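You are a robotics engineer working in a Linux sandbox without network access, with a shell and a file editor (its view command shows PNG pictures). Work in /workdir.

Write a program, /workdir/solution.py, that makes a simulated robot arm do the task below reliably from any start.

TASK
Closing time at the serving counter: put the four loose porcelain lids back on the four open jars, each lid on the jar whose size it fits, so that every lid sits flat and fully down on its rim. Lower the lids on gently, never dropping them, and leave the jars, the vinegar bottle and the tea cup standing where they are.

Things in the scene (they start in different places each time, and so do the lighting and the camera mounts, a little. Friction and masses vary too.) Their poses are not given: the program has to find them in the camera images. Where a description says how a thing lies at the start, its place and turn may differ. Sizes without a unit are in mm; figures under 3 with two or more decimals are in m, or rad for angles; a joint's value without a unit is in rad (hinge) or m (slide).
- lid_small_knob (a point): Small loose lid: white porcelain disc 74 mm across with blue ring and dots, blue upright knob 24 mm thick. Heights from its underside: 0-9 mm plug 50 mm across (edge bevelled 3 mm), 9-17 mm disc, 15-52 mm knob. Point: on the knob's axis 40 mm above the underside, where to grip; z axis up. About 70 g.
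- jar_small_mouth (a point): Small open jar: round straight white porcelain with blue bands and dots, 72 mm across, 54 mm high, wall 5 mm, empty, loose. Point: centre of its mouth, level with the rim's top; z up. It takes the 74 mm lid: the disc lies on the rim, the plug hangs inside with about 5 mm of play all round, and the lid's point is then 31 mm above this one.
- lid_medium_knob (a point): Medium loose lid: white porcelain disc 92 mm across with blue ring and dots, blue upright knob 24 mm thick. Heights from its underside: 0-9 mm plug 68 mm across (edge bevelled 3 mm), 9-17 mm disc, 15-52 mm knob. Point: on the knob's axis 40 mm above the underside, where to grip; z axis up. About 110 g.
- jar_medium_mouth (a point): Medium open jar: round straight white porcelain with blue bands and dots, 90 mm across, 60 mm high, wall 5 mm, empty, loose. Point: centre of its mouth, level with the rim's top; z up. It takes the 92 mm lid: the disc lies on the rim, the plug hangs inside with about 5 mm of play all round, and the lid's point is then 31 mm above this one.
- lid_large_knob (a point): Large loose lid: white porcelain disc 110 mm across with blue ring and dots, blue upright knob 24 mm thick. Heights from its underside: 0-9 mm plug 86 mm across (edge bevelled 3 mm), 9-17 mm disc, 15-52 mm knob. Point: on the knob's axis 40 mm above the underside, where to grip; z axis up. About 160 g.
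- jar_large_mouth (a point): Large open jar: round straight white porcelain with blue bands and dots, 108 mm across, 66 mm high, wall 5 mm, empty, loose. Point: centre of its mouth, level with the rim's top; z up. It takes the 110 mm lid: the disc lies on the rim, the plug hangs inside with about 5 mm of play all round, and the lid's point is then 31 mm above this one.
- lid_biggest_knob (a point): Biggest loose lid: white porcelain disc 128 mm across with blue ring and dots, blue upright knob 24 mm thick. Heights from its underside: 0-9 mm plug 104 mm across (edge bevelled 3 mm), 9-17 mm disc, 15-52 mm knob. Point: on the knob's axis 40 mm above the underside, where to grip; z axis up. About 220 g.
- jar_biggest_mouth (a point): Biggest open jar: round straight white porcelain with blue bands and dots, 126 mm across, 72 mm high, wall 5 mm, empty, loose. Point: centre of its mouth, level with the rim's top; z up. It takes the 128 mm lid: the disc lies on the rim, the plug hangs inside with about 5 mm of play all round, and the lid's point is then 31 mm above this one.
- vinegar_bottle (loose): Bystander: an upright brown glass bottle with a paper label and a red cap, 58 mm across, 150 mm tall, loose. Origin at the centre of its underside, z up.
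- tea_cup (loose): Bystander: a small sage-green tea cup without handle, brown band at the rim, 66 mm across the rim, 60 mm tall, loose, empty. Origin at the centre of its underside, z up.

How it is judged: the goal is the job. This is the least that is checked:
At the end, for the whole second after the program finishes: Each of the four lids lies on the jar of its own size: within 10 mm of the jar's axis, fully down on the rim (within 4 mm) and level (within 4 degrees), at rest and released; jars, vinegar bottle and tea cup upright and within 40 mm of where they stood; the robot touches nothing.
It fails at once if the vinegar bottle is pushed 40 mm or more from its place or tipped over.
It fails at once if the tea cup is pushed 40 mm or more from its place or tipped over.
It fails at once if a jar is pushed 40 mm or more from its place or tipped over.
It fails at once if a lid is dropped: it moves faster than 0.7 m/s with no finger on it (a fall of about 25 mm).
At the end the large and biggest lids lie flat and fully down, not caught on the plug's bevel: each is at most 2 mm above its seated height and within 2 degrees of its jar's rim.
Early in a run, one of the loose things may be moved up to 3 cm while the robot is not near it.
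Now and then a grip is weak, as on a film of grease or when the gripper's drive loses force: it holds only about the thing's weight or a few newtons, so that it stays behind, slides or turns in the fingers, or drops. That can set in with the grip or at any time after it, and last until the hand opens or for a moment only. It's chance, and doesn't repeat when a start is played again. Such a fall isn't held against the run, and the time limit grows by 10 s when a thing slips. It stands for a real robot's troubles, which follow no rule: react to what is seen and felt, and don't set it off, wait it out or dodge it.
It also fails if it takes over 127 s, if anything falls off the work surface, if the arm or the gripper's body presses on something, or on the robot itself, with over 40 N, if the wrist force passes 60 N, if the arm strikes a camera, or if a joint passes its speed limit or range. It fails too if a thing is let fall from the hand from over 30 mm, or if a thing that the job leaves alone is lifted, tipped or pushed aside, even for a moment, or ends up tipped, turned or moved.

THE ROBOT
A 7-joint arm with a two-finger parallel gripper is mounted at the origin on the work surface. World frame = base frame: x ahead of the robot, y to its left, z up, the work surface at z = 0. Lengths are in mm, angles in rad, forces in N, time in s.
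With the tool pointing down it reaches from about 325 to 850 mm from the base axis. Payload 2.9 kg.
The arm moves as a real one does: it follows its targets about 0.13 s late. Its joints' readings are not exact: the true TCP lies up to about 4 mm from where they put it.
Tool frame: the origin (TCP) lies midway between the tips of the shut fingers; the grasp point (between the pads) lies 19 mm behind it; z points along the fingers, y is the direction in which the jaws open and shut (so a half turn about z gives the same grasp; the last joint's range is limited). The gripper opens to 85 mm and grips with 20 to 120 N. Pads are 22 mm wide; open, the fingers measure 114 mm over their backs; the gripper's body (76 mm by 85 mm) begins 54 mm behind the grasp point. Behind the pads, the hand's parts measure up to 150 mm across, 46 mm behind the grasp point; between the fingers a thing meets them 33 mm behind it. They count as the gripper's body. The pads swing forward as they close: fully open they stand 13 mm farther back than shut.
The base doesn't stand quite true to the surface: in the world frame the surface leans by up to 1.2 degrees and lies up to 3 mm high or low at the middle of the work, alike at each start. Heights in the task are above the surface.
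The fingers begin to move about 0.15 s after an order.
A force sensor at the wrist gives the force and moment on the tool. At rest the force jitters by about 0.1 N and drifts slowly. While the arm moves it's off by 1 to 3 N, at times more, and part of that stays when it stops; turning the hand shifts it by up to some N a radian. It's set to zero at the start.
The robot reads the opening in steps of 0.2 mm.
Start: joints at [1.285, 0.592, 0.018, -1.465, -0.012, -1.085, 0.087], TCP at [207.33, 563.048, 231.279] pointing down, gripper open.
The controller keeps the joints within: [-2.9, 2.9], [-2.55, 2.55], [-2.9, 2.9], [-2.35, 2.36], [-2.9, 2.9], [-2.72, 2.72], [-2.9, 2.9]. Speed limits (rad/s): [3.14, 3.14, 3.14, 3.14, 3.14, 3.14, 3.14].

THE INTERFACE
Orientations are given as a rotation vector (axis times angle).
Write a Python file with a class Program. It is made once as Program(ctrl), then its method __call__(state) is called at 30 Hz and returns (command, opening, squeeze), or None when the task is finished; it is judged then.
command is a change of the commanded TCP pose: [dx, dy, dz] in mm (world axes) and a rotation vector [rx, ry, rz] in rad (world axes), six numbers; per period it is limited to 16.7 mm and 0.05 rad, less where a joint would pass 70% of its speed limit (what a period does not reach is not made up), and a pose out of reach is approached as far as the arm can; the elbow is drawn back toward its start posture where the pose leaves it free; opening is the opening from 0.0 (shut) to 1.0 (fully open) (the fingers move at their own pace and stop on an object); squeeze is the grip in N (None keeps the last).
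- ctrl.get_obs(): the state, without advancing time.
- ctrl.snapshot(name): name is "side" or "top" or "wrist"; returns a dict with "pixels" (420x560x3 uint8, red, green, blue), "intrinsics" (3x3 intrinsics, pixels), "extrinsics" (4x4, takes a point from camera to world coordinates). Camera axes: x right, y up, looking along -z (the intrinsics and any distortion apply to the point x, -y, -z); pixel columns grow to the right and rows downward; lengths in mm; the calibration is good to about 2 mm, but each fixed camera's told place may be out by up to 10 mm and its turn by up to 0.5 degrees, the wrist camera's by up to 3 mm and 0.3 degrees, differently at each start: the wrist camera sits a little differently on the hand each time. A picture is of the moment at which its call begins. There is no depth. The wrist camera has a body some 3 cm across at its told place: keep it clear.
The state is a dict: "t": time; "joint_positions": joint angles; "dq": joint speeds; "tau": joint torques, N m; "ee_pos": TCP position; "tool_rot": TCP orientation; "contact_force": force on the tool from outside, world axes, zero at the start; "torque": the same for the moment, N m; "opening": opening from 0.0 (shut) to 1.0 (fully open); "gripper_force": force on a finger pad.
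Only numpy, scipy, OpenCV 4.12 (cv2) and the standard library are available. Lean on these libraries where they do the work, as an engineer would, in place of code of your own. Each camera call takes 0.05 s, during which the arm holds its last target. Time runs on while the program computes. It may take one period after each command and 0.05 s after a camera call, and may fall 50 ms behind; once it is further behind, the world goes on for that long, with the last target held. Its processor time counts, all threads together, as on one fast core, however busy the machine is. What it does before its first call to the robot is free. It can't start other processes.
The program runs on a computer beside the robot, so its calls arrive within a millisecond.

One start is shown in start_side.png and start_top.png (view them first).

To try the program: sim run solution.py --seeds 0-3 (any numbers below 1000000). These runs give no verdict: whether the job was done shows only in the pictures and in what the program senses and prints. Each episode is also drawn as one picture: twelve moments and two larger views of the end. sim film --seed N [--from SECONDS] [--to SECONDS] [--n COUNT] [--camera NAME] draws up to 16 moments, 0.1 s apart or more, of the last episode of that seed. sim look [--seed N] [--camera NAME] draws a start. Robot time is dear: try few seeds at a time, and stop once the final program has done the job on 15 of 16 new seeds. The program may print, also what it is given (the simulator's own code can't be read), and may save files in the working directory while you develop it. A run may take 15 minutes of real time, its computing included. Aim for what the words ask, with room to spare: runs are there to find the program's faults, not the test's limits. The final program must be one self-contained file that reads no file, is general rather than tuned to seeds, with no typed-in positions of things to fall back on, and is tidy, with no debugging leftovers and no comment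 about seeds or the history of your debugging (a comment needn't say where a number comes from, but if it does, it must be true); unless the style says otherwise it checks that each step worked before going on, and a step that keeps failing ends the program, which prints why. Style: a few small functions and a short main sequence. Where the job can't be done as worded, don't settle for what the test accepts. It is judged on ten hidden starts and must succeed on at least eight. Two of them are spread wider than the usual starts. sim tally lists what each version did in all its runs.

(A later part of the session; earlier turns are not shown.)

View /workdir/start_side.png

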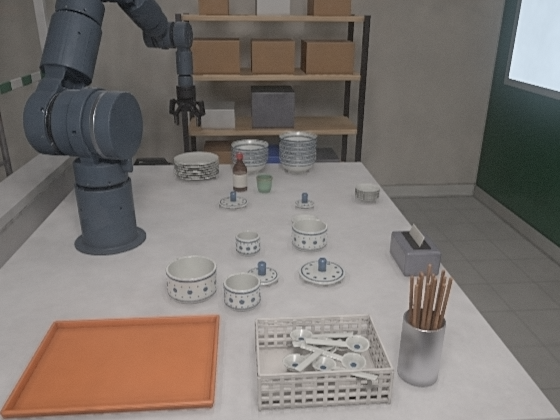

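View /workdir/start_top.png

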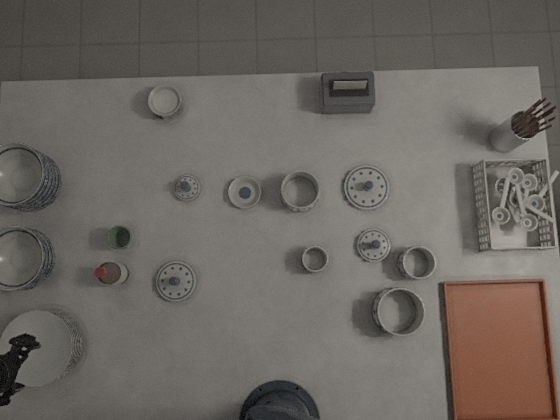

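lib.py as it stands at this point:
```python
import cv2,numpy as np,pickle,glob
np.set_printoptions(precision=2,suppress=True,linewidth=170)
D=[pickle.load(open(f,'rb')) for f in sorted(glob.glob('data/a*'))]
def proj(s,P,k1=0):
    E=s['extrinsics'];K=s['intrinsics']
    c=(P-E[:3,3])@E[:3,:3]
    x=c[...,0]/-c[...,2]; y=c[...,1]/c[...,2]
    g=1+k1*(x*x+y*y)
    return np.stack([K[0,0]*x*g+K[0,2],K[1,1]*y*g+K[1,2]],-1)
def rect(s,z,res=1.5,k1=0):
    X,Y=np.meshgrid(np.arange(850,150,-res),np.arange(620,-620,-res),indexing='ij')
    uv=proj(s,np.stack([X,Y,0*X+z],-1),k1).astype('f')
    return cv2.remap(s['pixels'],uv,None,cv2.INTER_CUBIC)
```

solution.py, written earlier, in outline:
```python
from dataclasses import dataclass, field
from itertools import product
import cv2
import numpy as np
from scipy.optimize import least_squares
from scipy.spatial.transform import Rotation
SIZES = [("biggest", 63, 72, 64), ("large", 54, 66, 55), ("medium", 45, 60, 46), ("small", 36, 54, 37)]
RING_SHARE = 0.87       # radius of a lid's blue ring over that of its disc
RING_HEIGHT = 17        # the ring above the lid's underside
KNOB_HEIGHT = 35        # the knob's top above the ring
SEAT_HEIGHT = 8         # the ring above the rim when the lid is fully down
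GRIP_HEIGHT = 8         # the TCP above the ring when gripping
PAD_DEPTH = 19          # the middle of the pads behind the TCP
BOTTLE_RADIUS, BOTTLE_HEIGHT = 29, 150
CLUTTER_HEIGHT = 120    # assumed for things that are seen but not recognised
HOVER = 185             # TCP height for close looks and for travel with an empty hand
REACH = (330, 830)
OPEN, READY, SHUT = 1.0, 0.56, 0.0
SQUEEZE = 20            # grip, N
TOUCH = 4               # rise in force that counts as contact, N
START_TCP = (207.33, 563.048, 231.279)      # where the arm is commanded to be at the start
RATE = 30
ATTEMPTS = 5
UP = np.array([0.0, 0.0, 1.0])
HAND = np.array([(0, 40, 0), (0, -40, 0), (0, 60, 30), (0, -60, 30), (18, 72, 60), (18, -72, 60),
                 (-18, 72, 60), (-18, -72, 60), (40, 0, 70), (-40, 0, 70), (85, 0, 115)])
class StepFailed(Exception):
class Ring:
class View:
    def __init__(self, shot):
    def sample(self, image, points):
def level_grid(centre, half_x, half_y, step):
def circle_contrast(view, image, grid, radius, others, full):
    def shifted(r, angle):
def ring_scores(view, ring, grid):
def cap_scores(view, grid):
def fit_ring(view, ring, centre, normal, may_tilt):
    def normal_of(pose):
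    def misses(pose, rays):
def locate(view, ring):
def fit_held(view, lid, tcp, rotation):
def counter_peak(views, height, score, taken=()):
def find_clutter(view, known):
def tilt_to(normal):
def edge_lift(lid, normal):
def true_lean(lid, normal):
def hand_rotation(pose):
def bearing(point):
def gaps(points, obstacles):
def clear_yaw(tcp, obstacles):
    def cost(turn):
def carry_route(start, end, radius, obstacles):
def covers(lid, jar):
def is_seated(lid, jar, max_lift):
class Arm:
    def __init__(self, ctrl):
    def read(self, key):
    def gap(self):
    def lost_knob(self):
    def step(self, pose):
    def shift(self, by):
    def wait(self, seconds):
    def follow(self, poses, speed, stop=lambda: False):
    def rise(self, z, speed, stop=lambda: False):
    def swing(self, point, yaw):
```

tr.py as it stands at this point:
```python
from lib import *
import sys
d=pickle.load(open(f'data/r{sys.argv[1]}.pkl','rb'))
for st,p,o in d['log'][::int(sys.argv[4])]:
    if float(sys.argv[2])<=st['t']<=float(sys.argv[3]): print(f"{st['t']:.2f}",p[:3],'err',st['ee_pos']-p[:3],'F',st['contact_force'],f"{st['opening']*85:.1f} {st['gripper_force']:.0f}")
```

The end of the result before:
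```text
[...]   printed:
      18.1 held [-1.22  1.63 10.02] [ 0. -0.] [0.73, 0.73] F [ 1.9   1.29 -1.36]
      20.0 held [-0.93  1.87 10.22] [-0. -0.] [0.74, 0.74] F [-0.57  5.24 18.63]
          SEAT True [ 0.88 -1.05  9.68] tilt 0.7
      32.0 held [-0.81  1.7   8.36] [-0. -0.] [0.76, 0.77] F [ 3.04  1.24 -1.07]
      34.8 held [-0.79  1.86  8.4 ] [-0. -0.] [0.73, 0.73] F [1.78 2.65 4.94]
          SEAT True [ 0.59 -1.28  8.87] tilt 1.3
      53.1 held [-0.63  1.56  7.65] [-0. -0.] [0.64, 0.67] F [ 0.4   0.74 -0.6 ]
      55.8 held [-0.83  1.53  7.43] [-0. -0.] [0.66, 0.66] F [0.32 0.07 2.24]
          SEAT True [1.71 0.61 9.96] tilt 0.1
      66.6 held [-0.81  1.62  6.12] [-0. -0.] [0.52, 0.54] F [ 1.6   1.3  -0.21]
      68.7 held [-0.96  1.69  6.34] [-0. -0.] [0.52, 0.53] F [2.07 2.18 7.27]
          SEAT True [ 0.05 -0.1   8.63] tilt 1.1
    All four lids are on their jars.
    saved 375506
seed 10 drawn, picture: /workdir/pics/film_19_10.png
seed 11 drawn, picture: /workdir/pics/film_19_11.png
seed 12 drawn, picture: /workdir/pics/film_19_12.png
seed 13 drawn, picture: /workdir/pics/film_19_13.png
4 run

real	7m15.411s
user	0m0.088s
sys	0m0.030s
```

```bash
cd /workdir; sed -n '/^seed 12: st/,/^seed 13/p' out.txt; sim film --seed 12 --from 46 --to 64 --n 16 --camera wrist;  sim film --seed 12 --from 46 --to 100 --n 12 --camera top; python3 tr.py 378392 27 31 2 | head -70
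```

```text
seed 12: stopped at 137.01 s: out of time (137.01 s, 2.52 s of it while the program computed)
  peaks (forces smoothed over 0.04 s; joint_speed as a share of its limit): {'wrist_N': 21.39, 'joint_speed': 0.69}
  printed:
    [ 600 -350] 0.95 [587 -90] 1.0 [740 -30] 0.93 [667 130] 0.84 [547 390] 0.89 [ 365 -252] 0.82 [372 282] 0.93 [ 417 -397] 0.97 [ 310 -357] 0.97   12.2 see biggest jar True [548.1  387.73  69.12] tilt [-0.  0.] [0.98, 0.98, 0.98]
      15.5 see biggest lid True [ 599.81 -350.26   20.68] tilt [-0.03  0.48] [1.0, 1.0, 1.0]
      24.5 held [-0.1  -0.26  8.98] [-0.  0.] [0.69, 0.69] F [-0.22  0.57 -1.47]
      27.1 held [-0.33 -0.25  8.71] [-0.  0.] [0.66, 0.67] F [-2.23  0.5   5.16]
          down True [-2.04 -1.63  7.7 ] tilt 0.2
      29.0 see biggest lid True [547.   387.02  78.  ] tilt [0.17 0.28] [1.0, 1.0, 0.68]
          SEAT True [-1.1  -0.71  8.88] tilt 0.3
      32.6 see large jar True [ 364.19 -250.3    67.9 ] tilt [0. 0.] [1.0, 1.0, 1.0]
      34.1 see large lid True [589.35 -90.72  18.  ] tilt [-0.27  0.83] [1.0, 1.0, 0.63]
      39.8 held [-0.42 -0.45  7.72] [-0.  0.] [0.74, 0.74] F [ 0.91  0.99 -1.72]
      42.8 held [-0.41 -0.36  7.64] [-0.  0.] [0.74, 0.74] F [-0.59  3.48 14.58]
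          down True [-0.09  0.    7.82] tilt 0.0
      44.6 see large lid True [ 364.67 -250.58   76.6 ] tilt [-0.09  0.67] [1.0, 1.0, 0.58]
          SEAT True [ 0.48 -0.28  8.7 ] tilt 0.7
      47.6 see medium jar True [370.35 282.46  58.04] tilt [-0.  0.] [1.0, 1.0, 1.0]
      49.7 see medium lid True [742.98 -29.64  15.12] tilt [22.03 -2.58] [1.0, 1.0, 0.67]
      58.1 held [-1.59  0.17 14.79] [-19.01  -1.38] [0.24, 0.63] F [ 0.22  1.22 -1.03]
      61.5 held [-1.63  0.16 14.76] [-18.68  -1.5 ] [0.24, 0.63] F [-0.55  1.22  0.05]
          down False [ 0.55  0.57 15.5 ] tilt 2.9
    medium lid: it did not go down into the jar
      73.3 see medium jar True [370.51 282.38  57.79] tilt [-0.  0.] [1.0, 1.0, 1.0]
      75.6 see medium lid True [743.34 -31.91  16.47] tilt [0.83 1.49] [1.0, 1.0, 0.62]
    medium lid: it is not between the fingers
      82.8 see medium jar True [370.4  282.53  57.78] tilt [-0.  0.] [1.0, 1.0, 1.0]
      85.0 see medium lid True [742.96 -31.58  15.95] tilt [1.01 0.74] [1.0, 1.0, 0.67]
      93.1 held [ 2.52 -0.36  6.53] [3.09 0.16] [0.62, 0.73] F [-0.72  0.8  -0.96]
      96.1 held [ 2.52 -0.35  6.52] [3.06 0.17] [0.62, 0.74] F [ 0.17  1.48 -0.49]
          down False [ 1.16  1.52 16.8 ] tilt 0.4
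    medium lid: it did not go down into the jar
      110.5 see medium jar True [370.52 282.39  57.77] tilt [-0.  0.] [1.0, 1.0, 1.0]
      112.5 see medium lid True [751.75 -31.84  15.91] tilt [1.56 0.4 ] [1.0, 1.0, 0.66]
      120.7 held [ 1.1  -0.38  6.75] [3.17 0.06] [0.61, 0.73] F [-0.91  1.48 -0.81]
      123.7 held [ 1.11 -0.36  6.75] [3.21 0.15] [0.61, 0.73] F [-0.65  1.48 -0.83]
          down False [ 1.23  1.5  16.57] tilt 0.4
    medium lid: it did not go down into the jar
seed 13: ran (72.03 s, 1.59 s of it while the program computed)
picture: /workdir/pics/part_0_12.png
picture: /workdir/pics/part_1_12.png
27.00 [ 445.1  -259.05   64.3 ] err [-0.69  0.11  7.86] F [ 0.55  0.52 -0.73] 47.7 0
27.07 [ 445.1  -259.05   64.3 ] err [-0.97  0.66  2.06] F [ 1.14  0.48 -0.4 ] 47.7 0
27.13 [ 445.1  -259.05   64.3 ] err [-0.7   0.67  0.21] F [ 1.38  0.85 -0.2 ] 47.7 0
27.20 [ 445.1  -259.05   64.3 ] err [ 0.09 -0.01  0.66] F [1.83 0.67 1.11] 47.7 0
27.27 [ 445.08 -259.04   63.03] err [-0.07 -0.17  1.58] F [1.34 0.96 0.04] 47.7 0
27.33 [ 445.1  -259.02   60.7 ] err [ 0.23 -0.39  3.79] F [1.15 0.84 0.4 ] 47.7 0
27.40 [ 445.04 -258.97   57.3 ] err [ 1.56 -1.05  7.18] F [1.19 0.91 0.31] 47.7 0
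27.47 [ 444.86 -258.86   52.87] err [ 2.6  -1.56  9.78] F [1.94 0.97 1.36] 47.7 0
27.53 [ 444.64 -258.73   48.2 ] err [ 1.89 -1.16 10.19] F [1.17 1.01 0.85] 47.7 0
27.60 [ 444.52 -258.66   43.53] err [ 0.98 -0.63  9.39] F [1.1  0.96 0.3 ] 47.7 0
27.67 [ 444.51 -258.65   38.87] err [ 0.15 -0.18  8.4 ] F [1.05 0.52 0.64] 47.7 0
27.73 [ 444.57 -258.68   34.2 ] err [-0.33  0.06  7.77] F [1.17 0.43 0.41] 47.7 0
27.80 [ 444.65 -258.72   30.26] err [-0.47  0.12  6.85] F [1.34 1.1  1.03] 47.7 0
27.87 [ 444.74 -258.77   27.29] err [-0.51  0.16  5.37] F [1.36 0.67 0.17] 47.7 0
27.93 [ 444.83 -258.81   25.2 ] err [-0.61  0.24  3.72] F [ 1.61  1.02 -0.33] 47.7 0
28.00 [ 444.92 -258.86   23.82] err [-0.64  0.27  2.35] F [1.3  0.86 0.01] 47.7 0
28.07 [ 444.92 -258.86   23.82] err [-0.56  0.22  0.57] F [1.47 0.9  0.02] 47.7 0
28.13 [ 444.92 -258.86   23.82] err [-0.58  0.25 -0.28] F [1.33 0.65 0.38] 47.7 0
28.20 [ 444.92 -258.86   23.82] err [-0.37  0.22 -0.23] F [1.21 0.79 0.64] 41.8 0
28.27 [ 444.92 -258.86   23.82] err [-0.27  0.24 -0.2 ] F [1.6  0.74 0.6 ] 32.0 0
28.33 [ 444.92 -258.86   23.82] err [-0.39  0.24 -0.19] F [-0.06  0.76  6.44] 23.2 21
28.40 [ 444.92 -258.86   23.82] err [-0.15  0.26 -0.15] F [1.88 1.06 4.39] 23.2 21
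28.47 [ 444.92 -258.86   23.82] err [-0.17  0.24 -0.11] F [1.59 0.53 2.47] 23.2 20
28.67 [ 444.92 -258.86   24.15] err [-0.27  0.59 -0.64] F [1.28 0.68 0.71] 23.6 5
28.73 [ 444.92 -258.86   26.8 ] err [-0.27  0.58 -3.28] F [1.28 0.76 0.51] 23.6 5
28.80 [ 444.92 -258.86   31.96] err [-0.27  0.59 -8.44] F [1.29 0.63 0.72] 23.6 5
28.87 [ 444.92 -258.86   39.31] err [ -0.26   0.64 -15.72] F [ 1.74  0.43 -0.27] 23.6 5
28.93 [ 444.92 -258.86   48.43] err [ -2.11   1.96 -22.26] F [ 1.89  1.42 -1.58] 23.6 4
29.00 [ 444.92 -258.86   58.8 ] err [ -4.85   2.19 -24.59] F [ 1.9   1.27 -0.85] 23.6 4
29.07 [ 444.92 -258.86   69.8 ] err [ -5.9    1.48 -24.36] F [ 0.64  0.52 -1.79] 23.4 5
29.13 [ 444.92 -258.86   80.8 ] err [ -3.51   0.7  -22.24] F [ 2.77  0.42 -0.21] 20.3 0
29.20 [ 444.92 -258.86   86.11] err [ -1.7    0.72 -15.16] F [1.16 0.39 0.59] 9.6 0
29.27 [ 444.92 -258.86   86.11] err [-0.62  0.75 -4.58] F [0.82 1.34 1.43] 0.4 0
29.33 [ 444.92 -258.86   86.11] err [ 0.86 -0.3   1.08] F [1.33 0.44 1.49] 0.0 0
29.40 [ 444.92 -258.86   86.11] err [ 0.64 -0.21  1.27] F [1.47 0.26 0.38] 0.0 0
29.47 [ 444.92 -258.86   86.11] err [-0.11  0.33  0.96] F [ 0.93  1.02 -0.25] 1.5 0
29.53 [ 444.92 -258.86   86.11] err [0.21 0.06 1.53] F [1.79 0.6  0.67] 10.9 0
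29.60 [ 444.92 -258.86   86.11] err [-0.25  0.47  1.09] F [ 0.9   0.83 -0.01] 20.7 0
29.67 [ 444.92 -258.86   86.11] err [0.37 0.14 1.54] F [0.69 0.91 0.41] 30.7 0
29.73 [ 444.92 -258.86   86.11] err [ 1.36 -0.24  1.89] F [1.42 0.43 0.24] 40.5 0
29.80 [ 444.92 -258.86   86.11] err [ 1.42 -0.25  1.87] F [1.13 0.54 0.09] 47.4 0
29.87 [ 444.92 -258.86   86.11] err [ 1.45 -0.29  1.94] F [1.21 0.54 0.16] 47.7 0
29.93 [ 444.92 -258.86   86.57] err [ 1.38 -0.27  1.29] F [1.16 0.48 0.45] 47.7 0
30.00 [ 444.92 -258.86   90.2 ] err [ 0.97 -0.06 -3.07] F [1.3  0.33 0.18] 47.7 0
30.07 [ 444.92 -258.86   97.2 ] err [-0.54  0.65 -9.93] F [1.66 0.51 0.01] 47.7 0
30.13 [ 444.92 -258.86  107.04] err [ -2.81   1.14 -18.73] F [ 1.98  0.59 -0.73] 47.7 0
30.20 [ 444.92 -258.86  118.99] err [ -4.72   1.85 -26.25] F [ 1.46  1.16 -2.38] 47.7 0
30.27 [ 444.92 -258.86  132.18] err [ -4.04   1.57 -28.65] F [ 1.49  0.68 -0.47] 47.7 0
30.33 [ 444.92 -258.86  145.61] err [ -2.94   0.96 -28.61] F [ 1.89  0.34 -1.03] 47.7 0
30.40 [ 444.92 -258.86  158.3 ] err [ -2.2    0.56 -27.05] F [ 0.66  1.24 -0.59] 47.7 0
30.47 [ 444.92 -258.86  169.3 ] err [ -1.68   0.32 -24.11] F [0.75 0.83 0.39] 47.7 0
30.53 [ 444.92 -258.86  177.8 ] err [ -1.33   0.16 -19.87] F [ 1.85  1.54 -0.36] 47.7 0
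30.60 [ 444.92 -258.86  183.17] err [ -1.    -0.   -14.36] F [1.29 1.15 0.48] 47.7 0
30.67 [ 444.92 -258.86  185.  ] err [-0.71 -0.14 -8.  ] F [1.84 1.25 1.04] 47.7 0
30.73 [ 444.92 -258.86  185.  ] err [-0.31 -0.24 -2.92] F [1.22 0.66 1.49] 47.7 0
30.80 [ 445.04 -259.41  185.  ] err [-0.49  0.24 -1.09] F [1.49 0.54 1.07] 47.7 0
30.87 [ 446.05 -263.74  185.  ] err [-1.99  4.82 -1.2 ] F [1.41 0.78 0.45] 53.5 0
30.93 [ 447.9  -272.16  185.  ] err [-3.06 12.91 -0.42] F [ 0.42  1.44 -0.54] 63.1 0
31.00 [ 450.27 -284.19  185.  ] err [-2.13 20.78  2.81] F [1.11 3.44 0.3 ] 72.3 0
```

View /workdir/pics/part_0_12.png

View /workdir/pics/part_1_12.png

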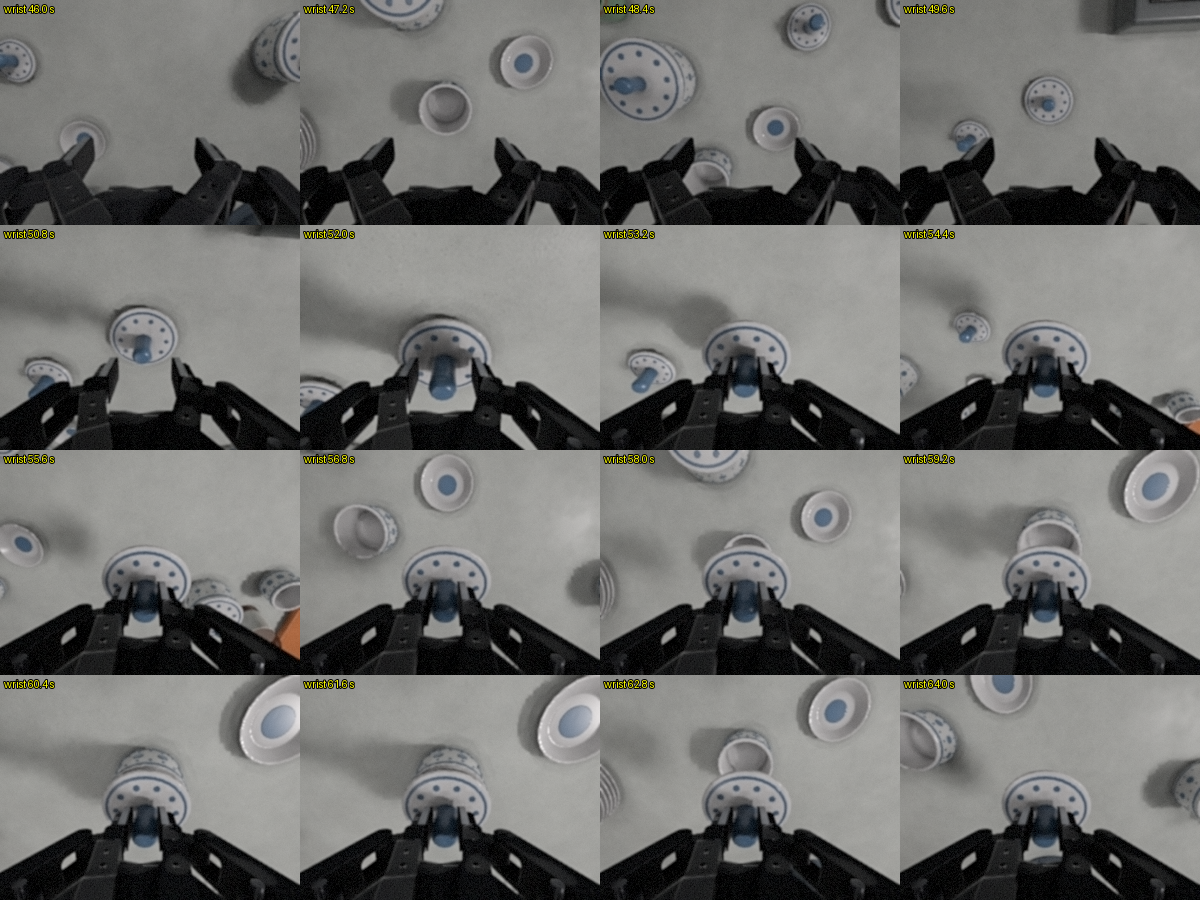

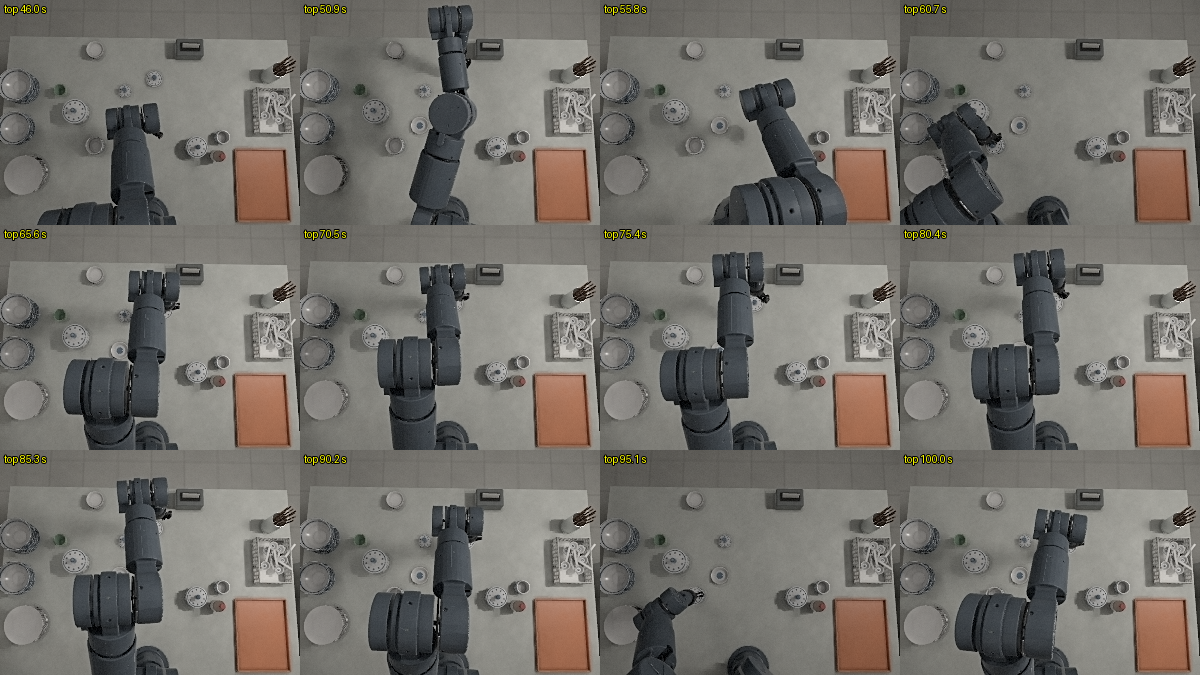

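```bash
cd /workdir; sim film --seed 12 --from 93 --to 96.5 --n 4 --camera wrist;  sim film --seed 12 --from 46 --to 96 --n 12 --camera side
```

View /workdir/pics/part_2_12.png

View /workdir/pics/part_3_12.png

```text
picture: /workdir/pics/part_2_12.png
picture: /workdir/pics/part_3_12.png
```

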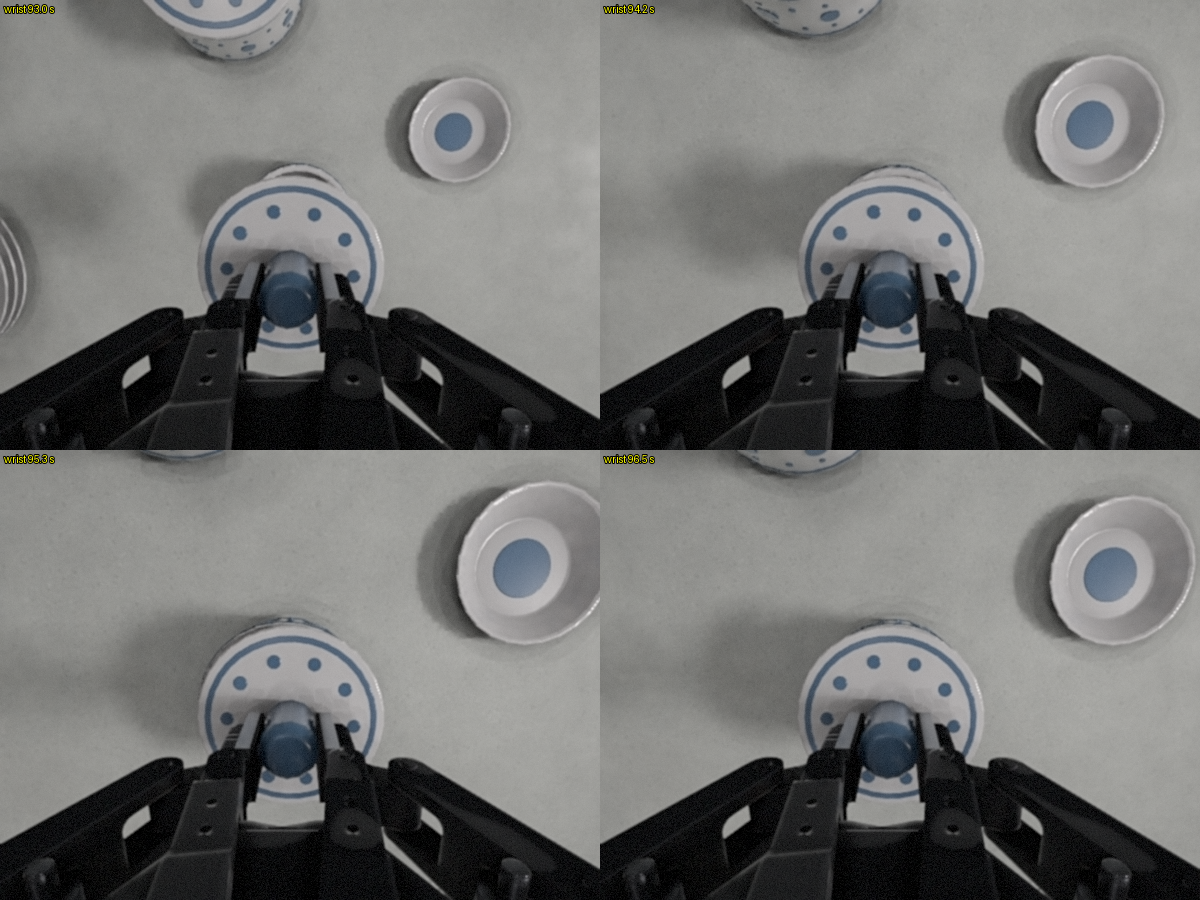

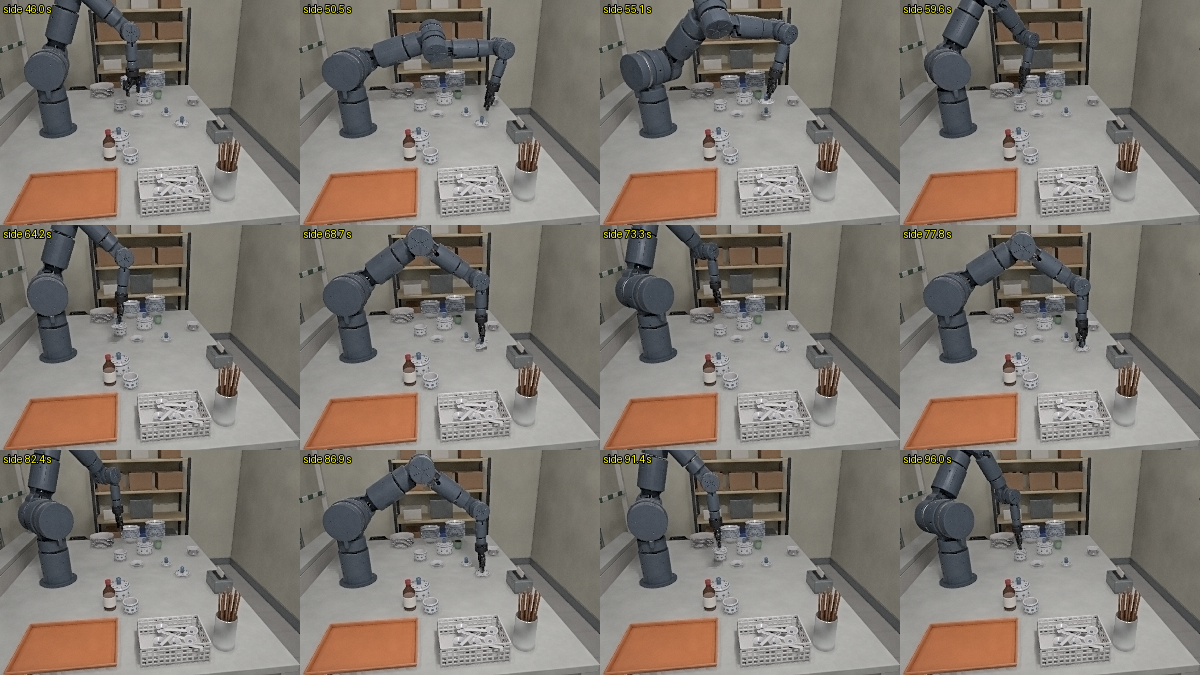

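```bash
cd /workdir; cat > st.py <<'E'
from lib import *
import solution as S,os,sys
from scipy.spatial.transform import Rotation as R
for f in sorted(glob.glob('data/r*'),key=os.path.getmtime)[-int(sys.argv[1]):]:
    d=pickle.load(open(f,'rb'));L=d['log'];T=np.array([l[0]['t'] for l in L])
    e=[];a=[];lat=[];pk=[]
    for n,s,st in d['shots'][1:]:
        i=np.searchsorted(T,st['t']-1e-3);i=min(i,len(L)-1)
        if st['opening']>.9:
            e.append(np.linalg.norm(st['ee_pos']-L[i][1][:3])); a.append((R.from_rotvec(st['tool_rot'])*S.hand_rotation(L[i][1]).inv()).magnitude()*57.3)
        elif L[min(i+3,len(L)-1)][2]>0:
            P=np.array([l[0]['ee_pos'] for l in L[i-70:i]]); m=P[:,2]<P[-1,2]+8
            lat.append(np.linalg.norm(P[m,:2]-P[-1,:2],axis=1).max()); pk.append(max(l[0]['contact_force'][2] for l in L[i-20:i+6]))
    print(f[5:11],'stop err',round(max(e),1),round(max(a),2),'lateral wander',np.array(lat),'peak',np.array(pk))
E
python3 st.py 8
```

```text
r35413 stop err 3.7 0.36 lateral wander [0.66 0.16 0.7  0.6  0.67] peak [14.68 19.9  29.94 20.99  9.07]
r33488 stop err 3.6 0.46 lateral wander [0.8  0.81 0.97 0.83] peak [11.62 11.58 20.16 34.48]
r37656 stop err 5.0 0.42 lateral wander [0.68 0.21 0.65 1.44] peak [31.7  29.22 14.38 13.12]
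r35416 stop err 4.9 0.85 lateral wander [  0.48   2.27   0.8    3.45 549.53   0.88] peak [13.49  8.06 28.65  7.18  0.57 25.3 ]
r37309 stop err 4.2 0.39 lateral wander [4.45 0.46 0.47 0.5  1.01] peak [5.78 4.15 7.94 9.14 5.11]
r37550 stop err 4.2 0.38 lateral wander [1.22 0.5  1.18 1.11] peak [24.94  5.45  6.68  8.63]
r34606 stop err 6.2 0.54 lateral wander [3.49 4.69 4.07 0.76] peak [3.99 9.49 7.95 7.76]
r37839 stop err 5.2 0.36 lateral wander [0.85 0.58 0.69 1.89] peak [3.98 9.27 9.72 8.14]
```

```bash
cd /workdir; python3 - <<'E'
from lib import *
d=pickle.load(open('data/r346067.pkl','rb'))
for t0,t1 in((35.3,38.9),):
  for st,p,o in d['log'][::2]:
    if t0<=st['t']<=t1: print(f"{st['t']:.2f}",p[:3],st['ee_pos'],'dq',st['dq']*100,st['contact_force'])
E
grep -A1 'large jar' out.txt | sed -n 1,12p
```

```text
35.33 [427.03 216.03 200.  ] [429.18 219.05 203.93] dq [  0.33  -3.7    0.37  -6.99   0.28   5.71 -24.53] [-0.26 -0.44 -0.88]
35.39 [427.03 216.03 200.  ] [429.03 218.5  203.49] dq [  0.1    0.72  -5.27  -3.66   0.1    6.51 -13.85] [-0.33  0.68 -1.15]
35.46 [427.03 216.03 200.  ] [429.67 215.78 203.05] dq [ -0.97   0.03 -10.04  -1.03   6.11   2.69  -7.59] [ 0.06 -0.38 -1.59]
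35.58 [427.01 216.04 198.1 ] [429.77 213.76 203.47] dq [ 4.35  0.52 -4.56 -0.22  3.4   2.47 -3.16] [-0.19  0.12 -0.89]
35.64 [426.95 216.08 192.6 ] [429.83 214.67 203.39] dq [ 6.44  0.64 -5.74 -0.12  3.65  8.11 -2.75] [-0.68  0.02 -0.51]
35.71 [426.86 216.15 184.03] [430.56 216.18 201.83] dq [ 7.71  9.92 -7.19 -5.79  3.49 19.65 -2.69] [0.28 0.37 1.16]
35.77 [426.75 216.23 173.23] [430.12 216.7  195.17] dq [  7.02  22.09  -7.38 -11.21   3.49  29.97  -2.56] [-0.11 -0.42  0.85]
35.84 [426.63 216.32 161.26] [429.08 216.73 184.79] dq [  6.59  29.27  -6.6  -13.84   2.86  37.4   -2.44] [-0.04 -0.85  0.66]
35.91 [426.51 216.41 149.28] [428.21 216.66 172.68] dq [  5.46  31.76  -6.6  -14.21   2.84  42.4   -2.4 ] [-0.11 -0.18  0.34]
35.98 [426.4  216.5  138.48] [427.72 216.68 160.24] dq [  5.43  32.37  -6.04 -13.33   3.03  43.4   -2.47] [ 0.23 -0.43 -0.96]
36.04 [426.31 216.56 129.91] [427.24 216.67 148.15] dq [  4.62  31.12  -5.74 -11.35   3.26  40.13  -2.8 ] [ 0.24 -0.08 -1.02]
36.11 [426.26 216.6  124.41] [426.68 216.55 137.4 ] dq [ 4.3  27.   -5.11 -8.42  3.47 32.65 -3.07] [-0.29 -1.   -1.37]
36.17 [426.24 216.62 122.51] [426.13 216.39 128.98] dq [ 3.89 20.01 -4.99 -4.98  4.22 22.66 -3.29] [-0.17 -0.49 -1.5 ]
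36.24 [426.24 216.62 122.51] [425.64 216.19 123.77] dq [ 3.87 10.37 -5.1  -1.3   4.19 10.43 -3.42] [-0.38 -0.15 -1.45]
36.31 [426.24 216.62 122.51] [425.65 216.15 122.13] dq [ 3.78  1.89 -5.17  0.65  3.71  3.19 -3.35] [-0.22  0.08 -1.32]
36.38 [426.24 216.62 122.51] [425.64 216.1  122.42] dq [ 4.02 -1.14 -5.19  0.18  3.73  0.67 -3.72] [-0.3   0.02 -0.65]
36.44 [426.3  216.67 121.25] [425.41 215.96 122.62] dq [ 3.22  0.46 -4.24 -0.23  3.8   0.84 -3.27] [-0.22  0.08 -0.78]
36.51 [426.4  216.74 118.91] [425.18 215.88 122.6 ] dq [ 3.32  0.69 -4.5   0.54  3.67  3.35 -3.25] [-0.63 -0.24 -0.65]
36.58 [426.49 216.81 115.51] [425.64 216.23 121.74] dq [ 2.92  6.73 -3.81 -0.37  3.37  7.39 -3.24] [ 0.15  0.   -0.04]
36.64 [426.55 216.85 111.08] [425.62 216.28 118.9 ] dq [ 2.44 11.18 -3.6   0.2   3.71 10.7  -3.22] [-0.01 -0.14 -0.62]
36.71 [426.6  216.87 106.41] [426.12 216.65 115.02] dq [ 2.36 14.5  -3.31  0.13  3.65 14.33 -3.4 ] [-0.13 -0.51 -0.27]
36.77 [426.6  216.86 101.75] [426.55 216.98 110.17] dq [ 2.13 16.19 -3.03  0.27  3.73 15.7  -3.52] [ 0.07 -0.8  -0.87]
36.84 [426.56 216.82  97.27] [427.12 217.34 105.23] dq [ 2.11 15.64 -3.08  0.06  3.75 16.01 -3.46] [-0.2  -0.88 -1.22]
36.91 [426.46 216.73  93.71] [427.77 217.73 100.54] dq [ 1.93 14.47 -2.82  0.04  3.99 15.26 -3.49] [-0.1  -0.62 -1.05]
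36.98 [426.29 216.61  91.09] [428.33 218.06  96.44] dq [ 2.04 11.74 -3.14  0.02  3.8  12.81 -3.45] [-0.2   0.46 -1.27]
37.04 [426.07 216.46  89.27] [428.13 217.91  93.06] dq [ 2.22  8.59 -3.4  -3.85  3.94  9.44 -3.6 ] [ 0.31  0.52 -1.47]
37.11 [425.92 216.36  88.1 ] [426.91 217.1   90.36] dq [ 2.14  5.76 -3.22 -2.74  3.78  6.89 -3.5 ] [-0.13 -0.21 -1.03]
37.17 [425.87 216.32  87.1 ] [426.34 216.66  88.79] dq [ 2.3   3.43 -3.23 -1.1   3.41  4.81 -3.24] [-0.39 -0.28 -0.64]
37.24 [425.86 216.32  86.1 ] [426.33 216.62  87.93] dq [ 2.2   2.74 -2.93  0.19  3.32  3.84 -3.17] [-0.01 -0.13 -0.77]
37.31 [425.85 216.32  85.1 ] [426.38 216.67  87.21] dq [ 2.12  2.8  -2.8  -0.03  3.28  3.53 -3.04] [ 0.02  0.03 -0.27]
37.38 [425.84 216.32  84.1 ] [426.21 216.59  86.29] dq [ 1.96  3.67 -2.74  0.    3.42  3.   -2.79] [ 0.22 -0.08 -0.3 ]
37.44 [425.84 216.32  83.1 ] [425.98 216.46  85.21] dq [ 1.73  3.93 -2.54 -0.04  3.29  3.14 -3.04] [ 0.21  0.24 -0.74]
37.51 [425.88 216.34  82.1 ] [425.7  216.28  84.02] dq [ 1.67  4.26 -2.38 -0.08  2.95  2.97 -2.93] [-0.05 -0.17 -0.96]
37.58 [425.94 216.38  81.25] [425.4  216.09  82.8 ] dq [ 1.61  4.14 -2.32  0.12  2.87  3.08 -2.85] [-0.01 -0.11 -0.42]
37.64 [426.03 216.44  80.6 ] [425.08 215.87  81.64] dq [ 1.45  3.68 -2.42 -0.07  2.8   2.5  -2.6 ] [ 0.38  0.28 -0.24]
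37.71 [426.15 216.52  80.13] [424.7  215.62  80.63] dq [ 1.67  3.16 -2.31  0.05  2.8   1.43 -2.81] [-0.02  0.22 -1.06]
37.77 [426.32 216.62  79.66] [424.3  215.36  79.82] dq [ 1.58  2.57 -2.22  0.04  2.81  0.9  -2.33] [-0.14 -0.14 -0.78]
37.84 [426.52 216.76  79.19] [423.9  215.09  79.17] dq [ 1.42  2.38 -2.35  0.11  2.69  0.62 -2.44] [-0.15  0.01 -0.41]
37.91 [426.76 216.92  78.73] [423.5  214.82  78.56] dq [ 1.6   2.29 -2.07 -0.06  2.71  0.76 -2.38] [-0.24 -0.25 -0.36]
37.98 [427.05 217.1   78.26] [423.08 214.56  77.93] dq [ 1.59  2.56 -2.25  1.26  2.81 -0.31 -2.22] [-0.66 -0.62 -0.62]
38.04 [427.36 217.3   77.79] [424.09 215.13  77.78] dq [ 1.23  2.29 -1.73  5.61  1.86  0.36 -2.51] [-0.45 -0.11  0.17]
38.11 [427.53 217.43  77.33] [425.37 215.99  77.68] dq [ 1.21  2.73 -1.89  4.4   2.37 -0.21 -1.98] [-0.99 -0.02  1.28]
38.17 [427.58 217.46  78.1 ] [426.27 216.47  77.58] dq [ 1.13  1.7  -2.41  3.13  2.32 -0.17 -2.13] [-1.24 -0.45  6.34]
38.24 [427.58 217.46  78.42] [426.78 216.65  77.58] dq [ 1.71  0.96 -2.09  1.71  2.22  1.17 -1.97] [-1.96 -0.51  7.15]
38.31 [427.58 217.46  78.55] [427.12 216.94  77.63] dq [ 1.66  0.23 -1.61  0.84  2.36 -0.11 -2.24] [-0.03 -0.13  0.49]
38.42 [427.58 217.46  78.55] [427.6  217.57  78.05] dq [ 1.2  -0.   -1.18  1.29  1.67 -0.   -1.19] [-0.13 -0.26 -0.77]
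38.49 [427.58 217.46  78.55] [427.88 217.74  78.23] dq [ 0.59 -0.23 -1.25  0.89  1.35 -0.02 -1.63] [-0.26 -0.05 -0.98]
38.56 [427.58 217.46  78.55] [428.16 217.87  78.44] dq [ 1.12 -0.05 -1.88  1.21  1.91 -0.29 -1.7 ] [-0.41 -0.1   0.62]
38.62 [427.58 217.46  78.55] [428.56 218.02  78.77] dq [ 1.02 -0.12 -1.88  1.1   2.    0.01 -1.91] [ 0.1  -0.14  0.82]
38.69 [427.58 217.46  78.55] [428.79 218.13  78.96] dq [ 1.19  0.11 -1.71  1.19  2.1  -0.17 -1.72] [ 0.01 -0.27  0.64]
38.76 [427.58 217.46  78.55] [428.98 218.22  79.09] dq [ 1.28  1.21 -1.83  1.11  2.01  0.09 -1.73] [-0.07 -0.22  0.87]
38.83 [427.58 217.46  78.55] [428.81 218.16  78.67] dq [ 1.01  1.98 -1.5   0.55  1.89 -0.07 -1.63] [-0.14  0.1   0.54]
38.89 [427.58 217.46  78.55] [428.7  218.08  78.39] dq [ 1.19  0.97 -1.68  0.81  1.87 -0.04 -1.75] [-0.1  -0.19  0.99]
      25.0 see large jar True [ 458.34 -401.38   65.78] tilt [ 0. -0.] [0.92, 0.92, 0.92]
      26.2 see large lid True [ 445.1  -259.05   16.3 ] tilt [-0.02  0.74] [1.0, 1.0, 0.57]
--
      31.9 see large jar True [ 458.32 -401.3    65.65] tilt [ 0. -0.] [0.9, 0.9, 0.9]
      33.1 see large lid True [ 442.93 -255.4    16.17] tilt [-0.06  0.96] [1.0, 1.0, 0.66]
--
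      28.1 see large jar True [427.03 216.03  61.33] tilt [0. 0.] [0.94, 0.94, 0.14]
      29.7 see large lid True [515.7  322.66  12.08] tilt [0.03 0.99] [1.0, 1.0, 0.6]
--
      32.6 see large jar True [ 364.19 -250.3    67.9 ] tilt [0. 0.] [1.0, 1.0, 1.0]
      34.1 see large lid True [589.35 -90.72  18.  ] tilt [-0.27  0.83] [1.0, 1.0, 0.63]
--
```

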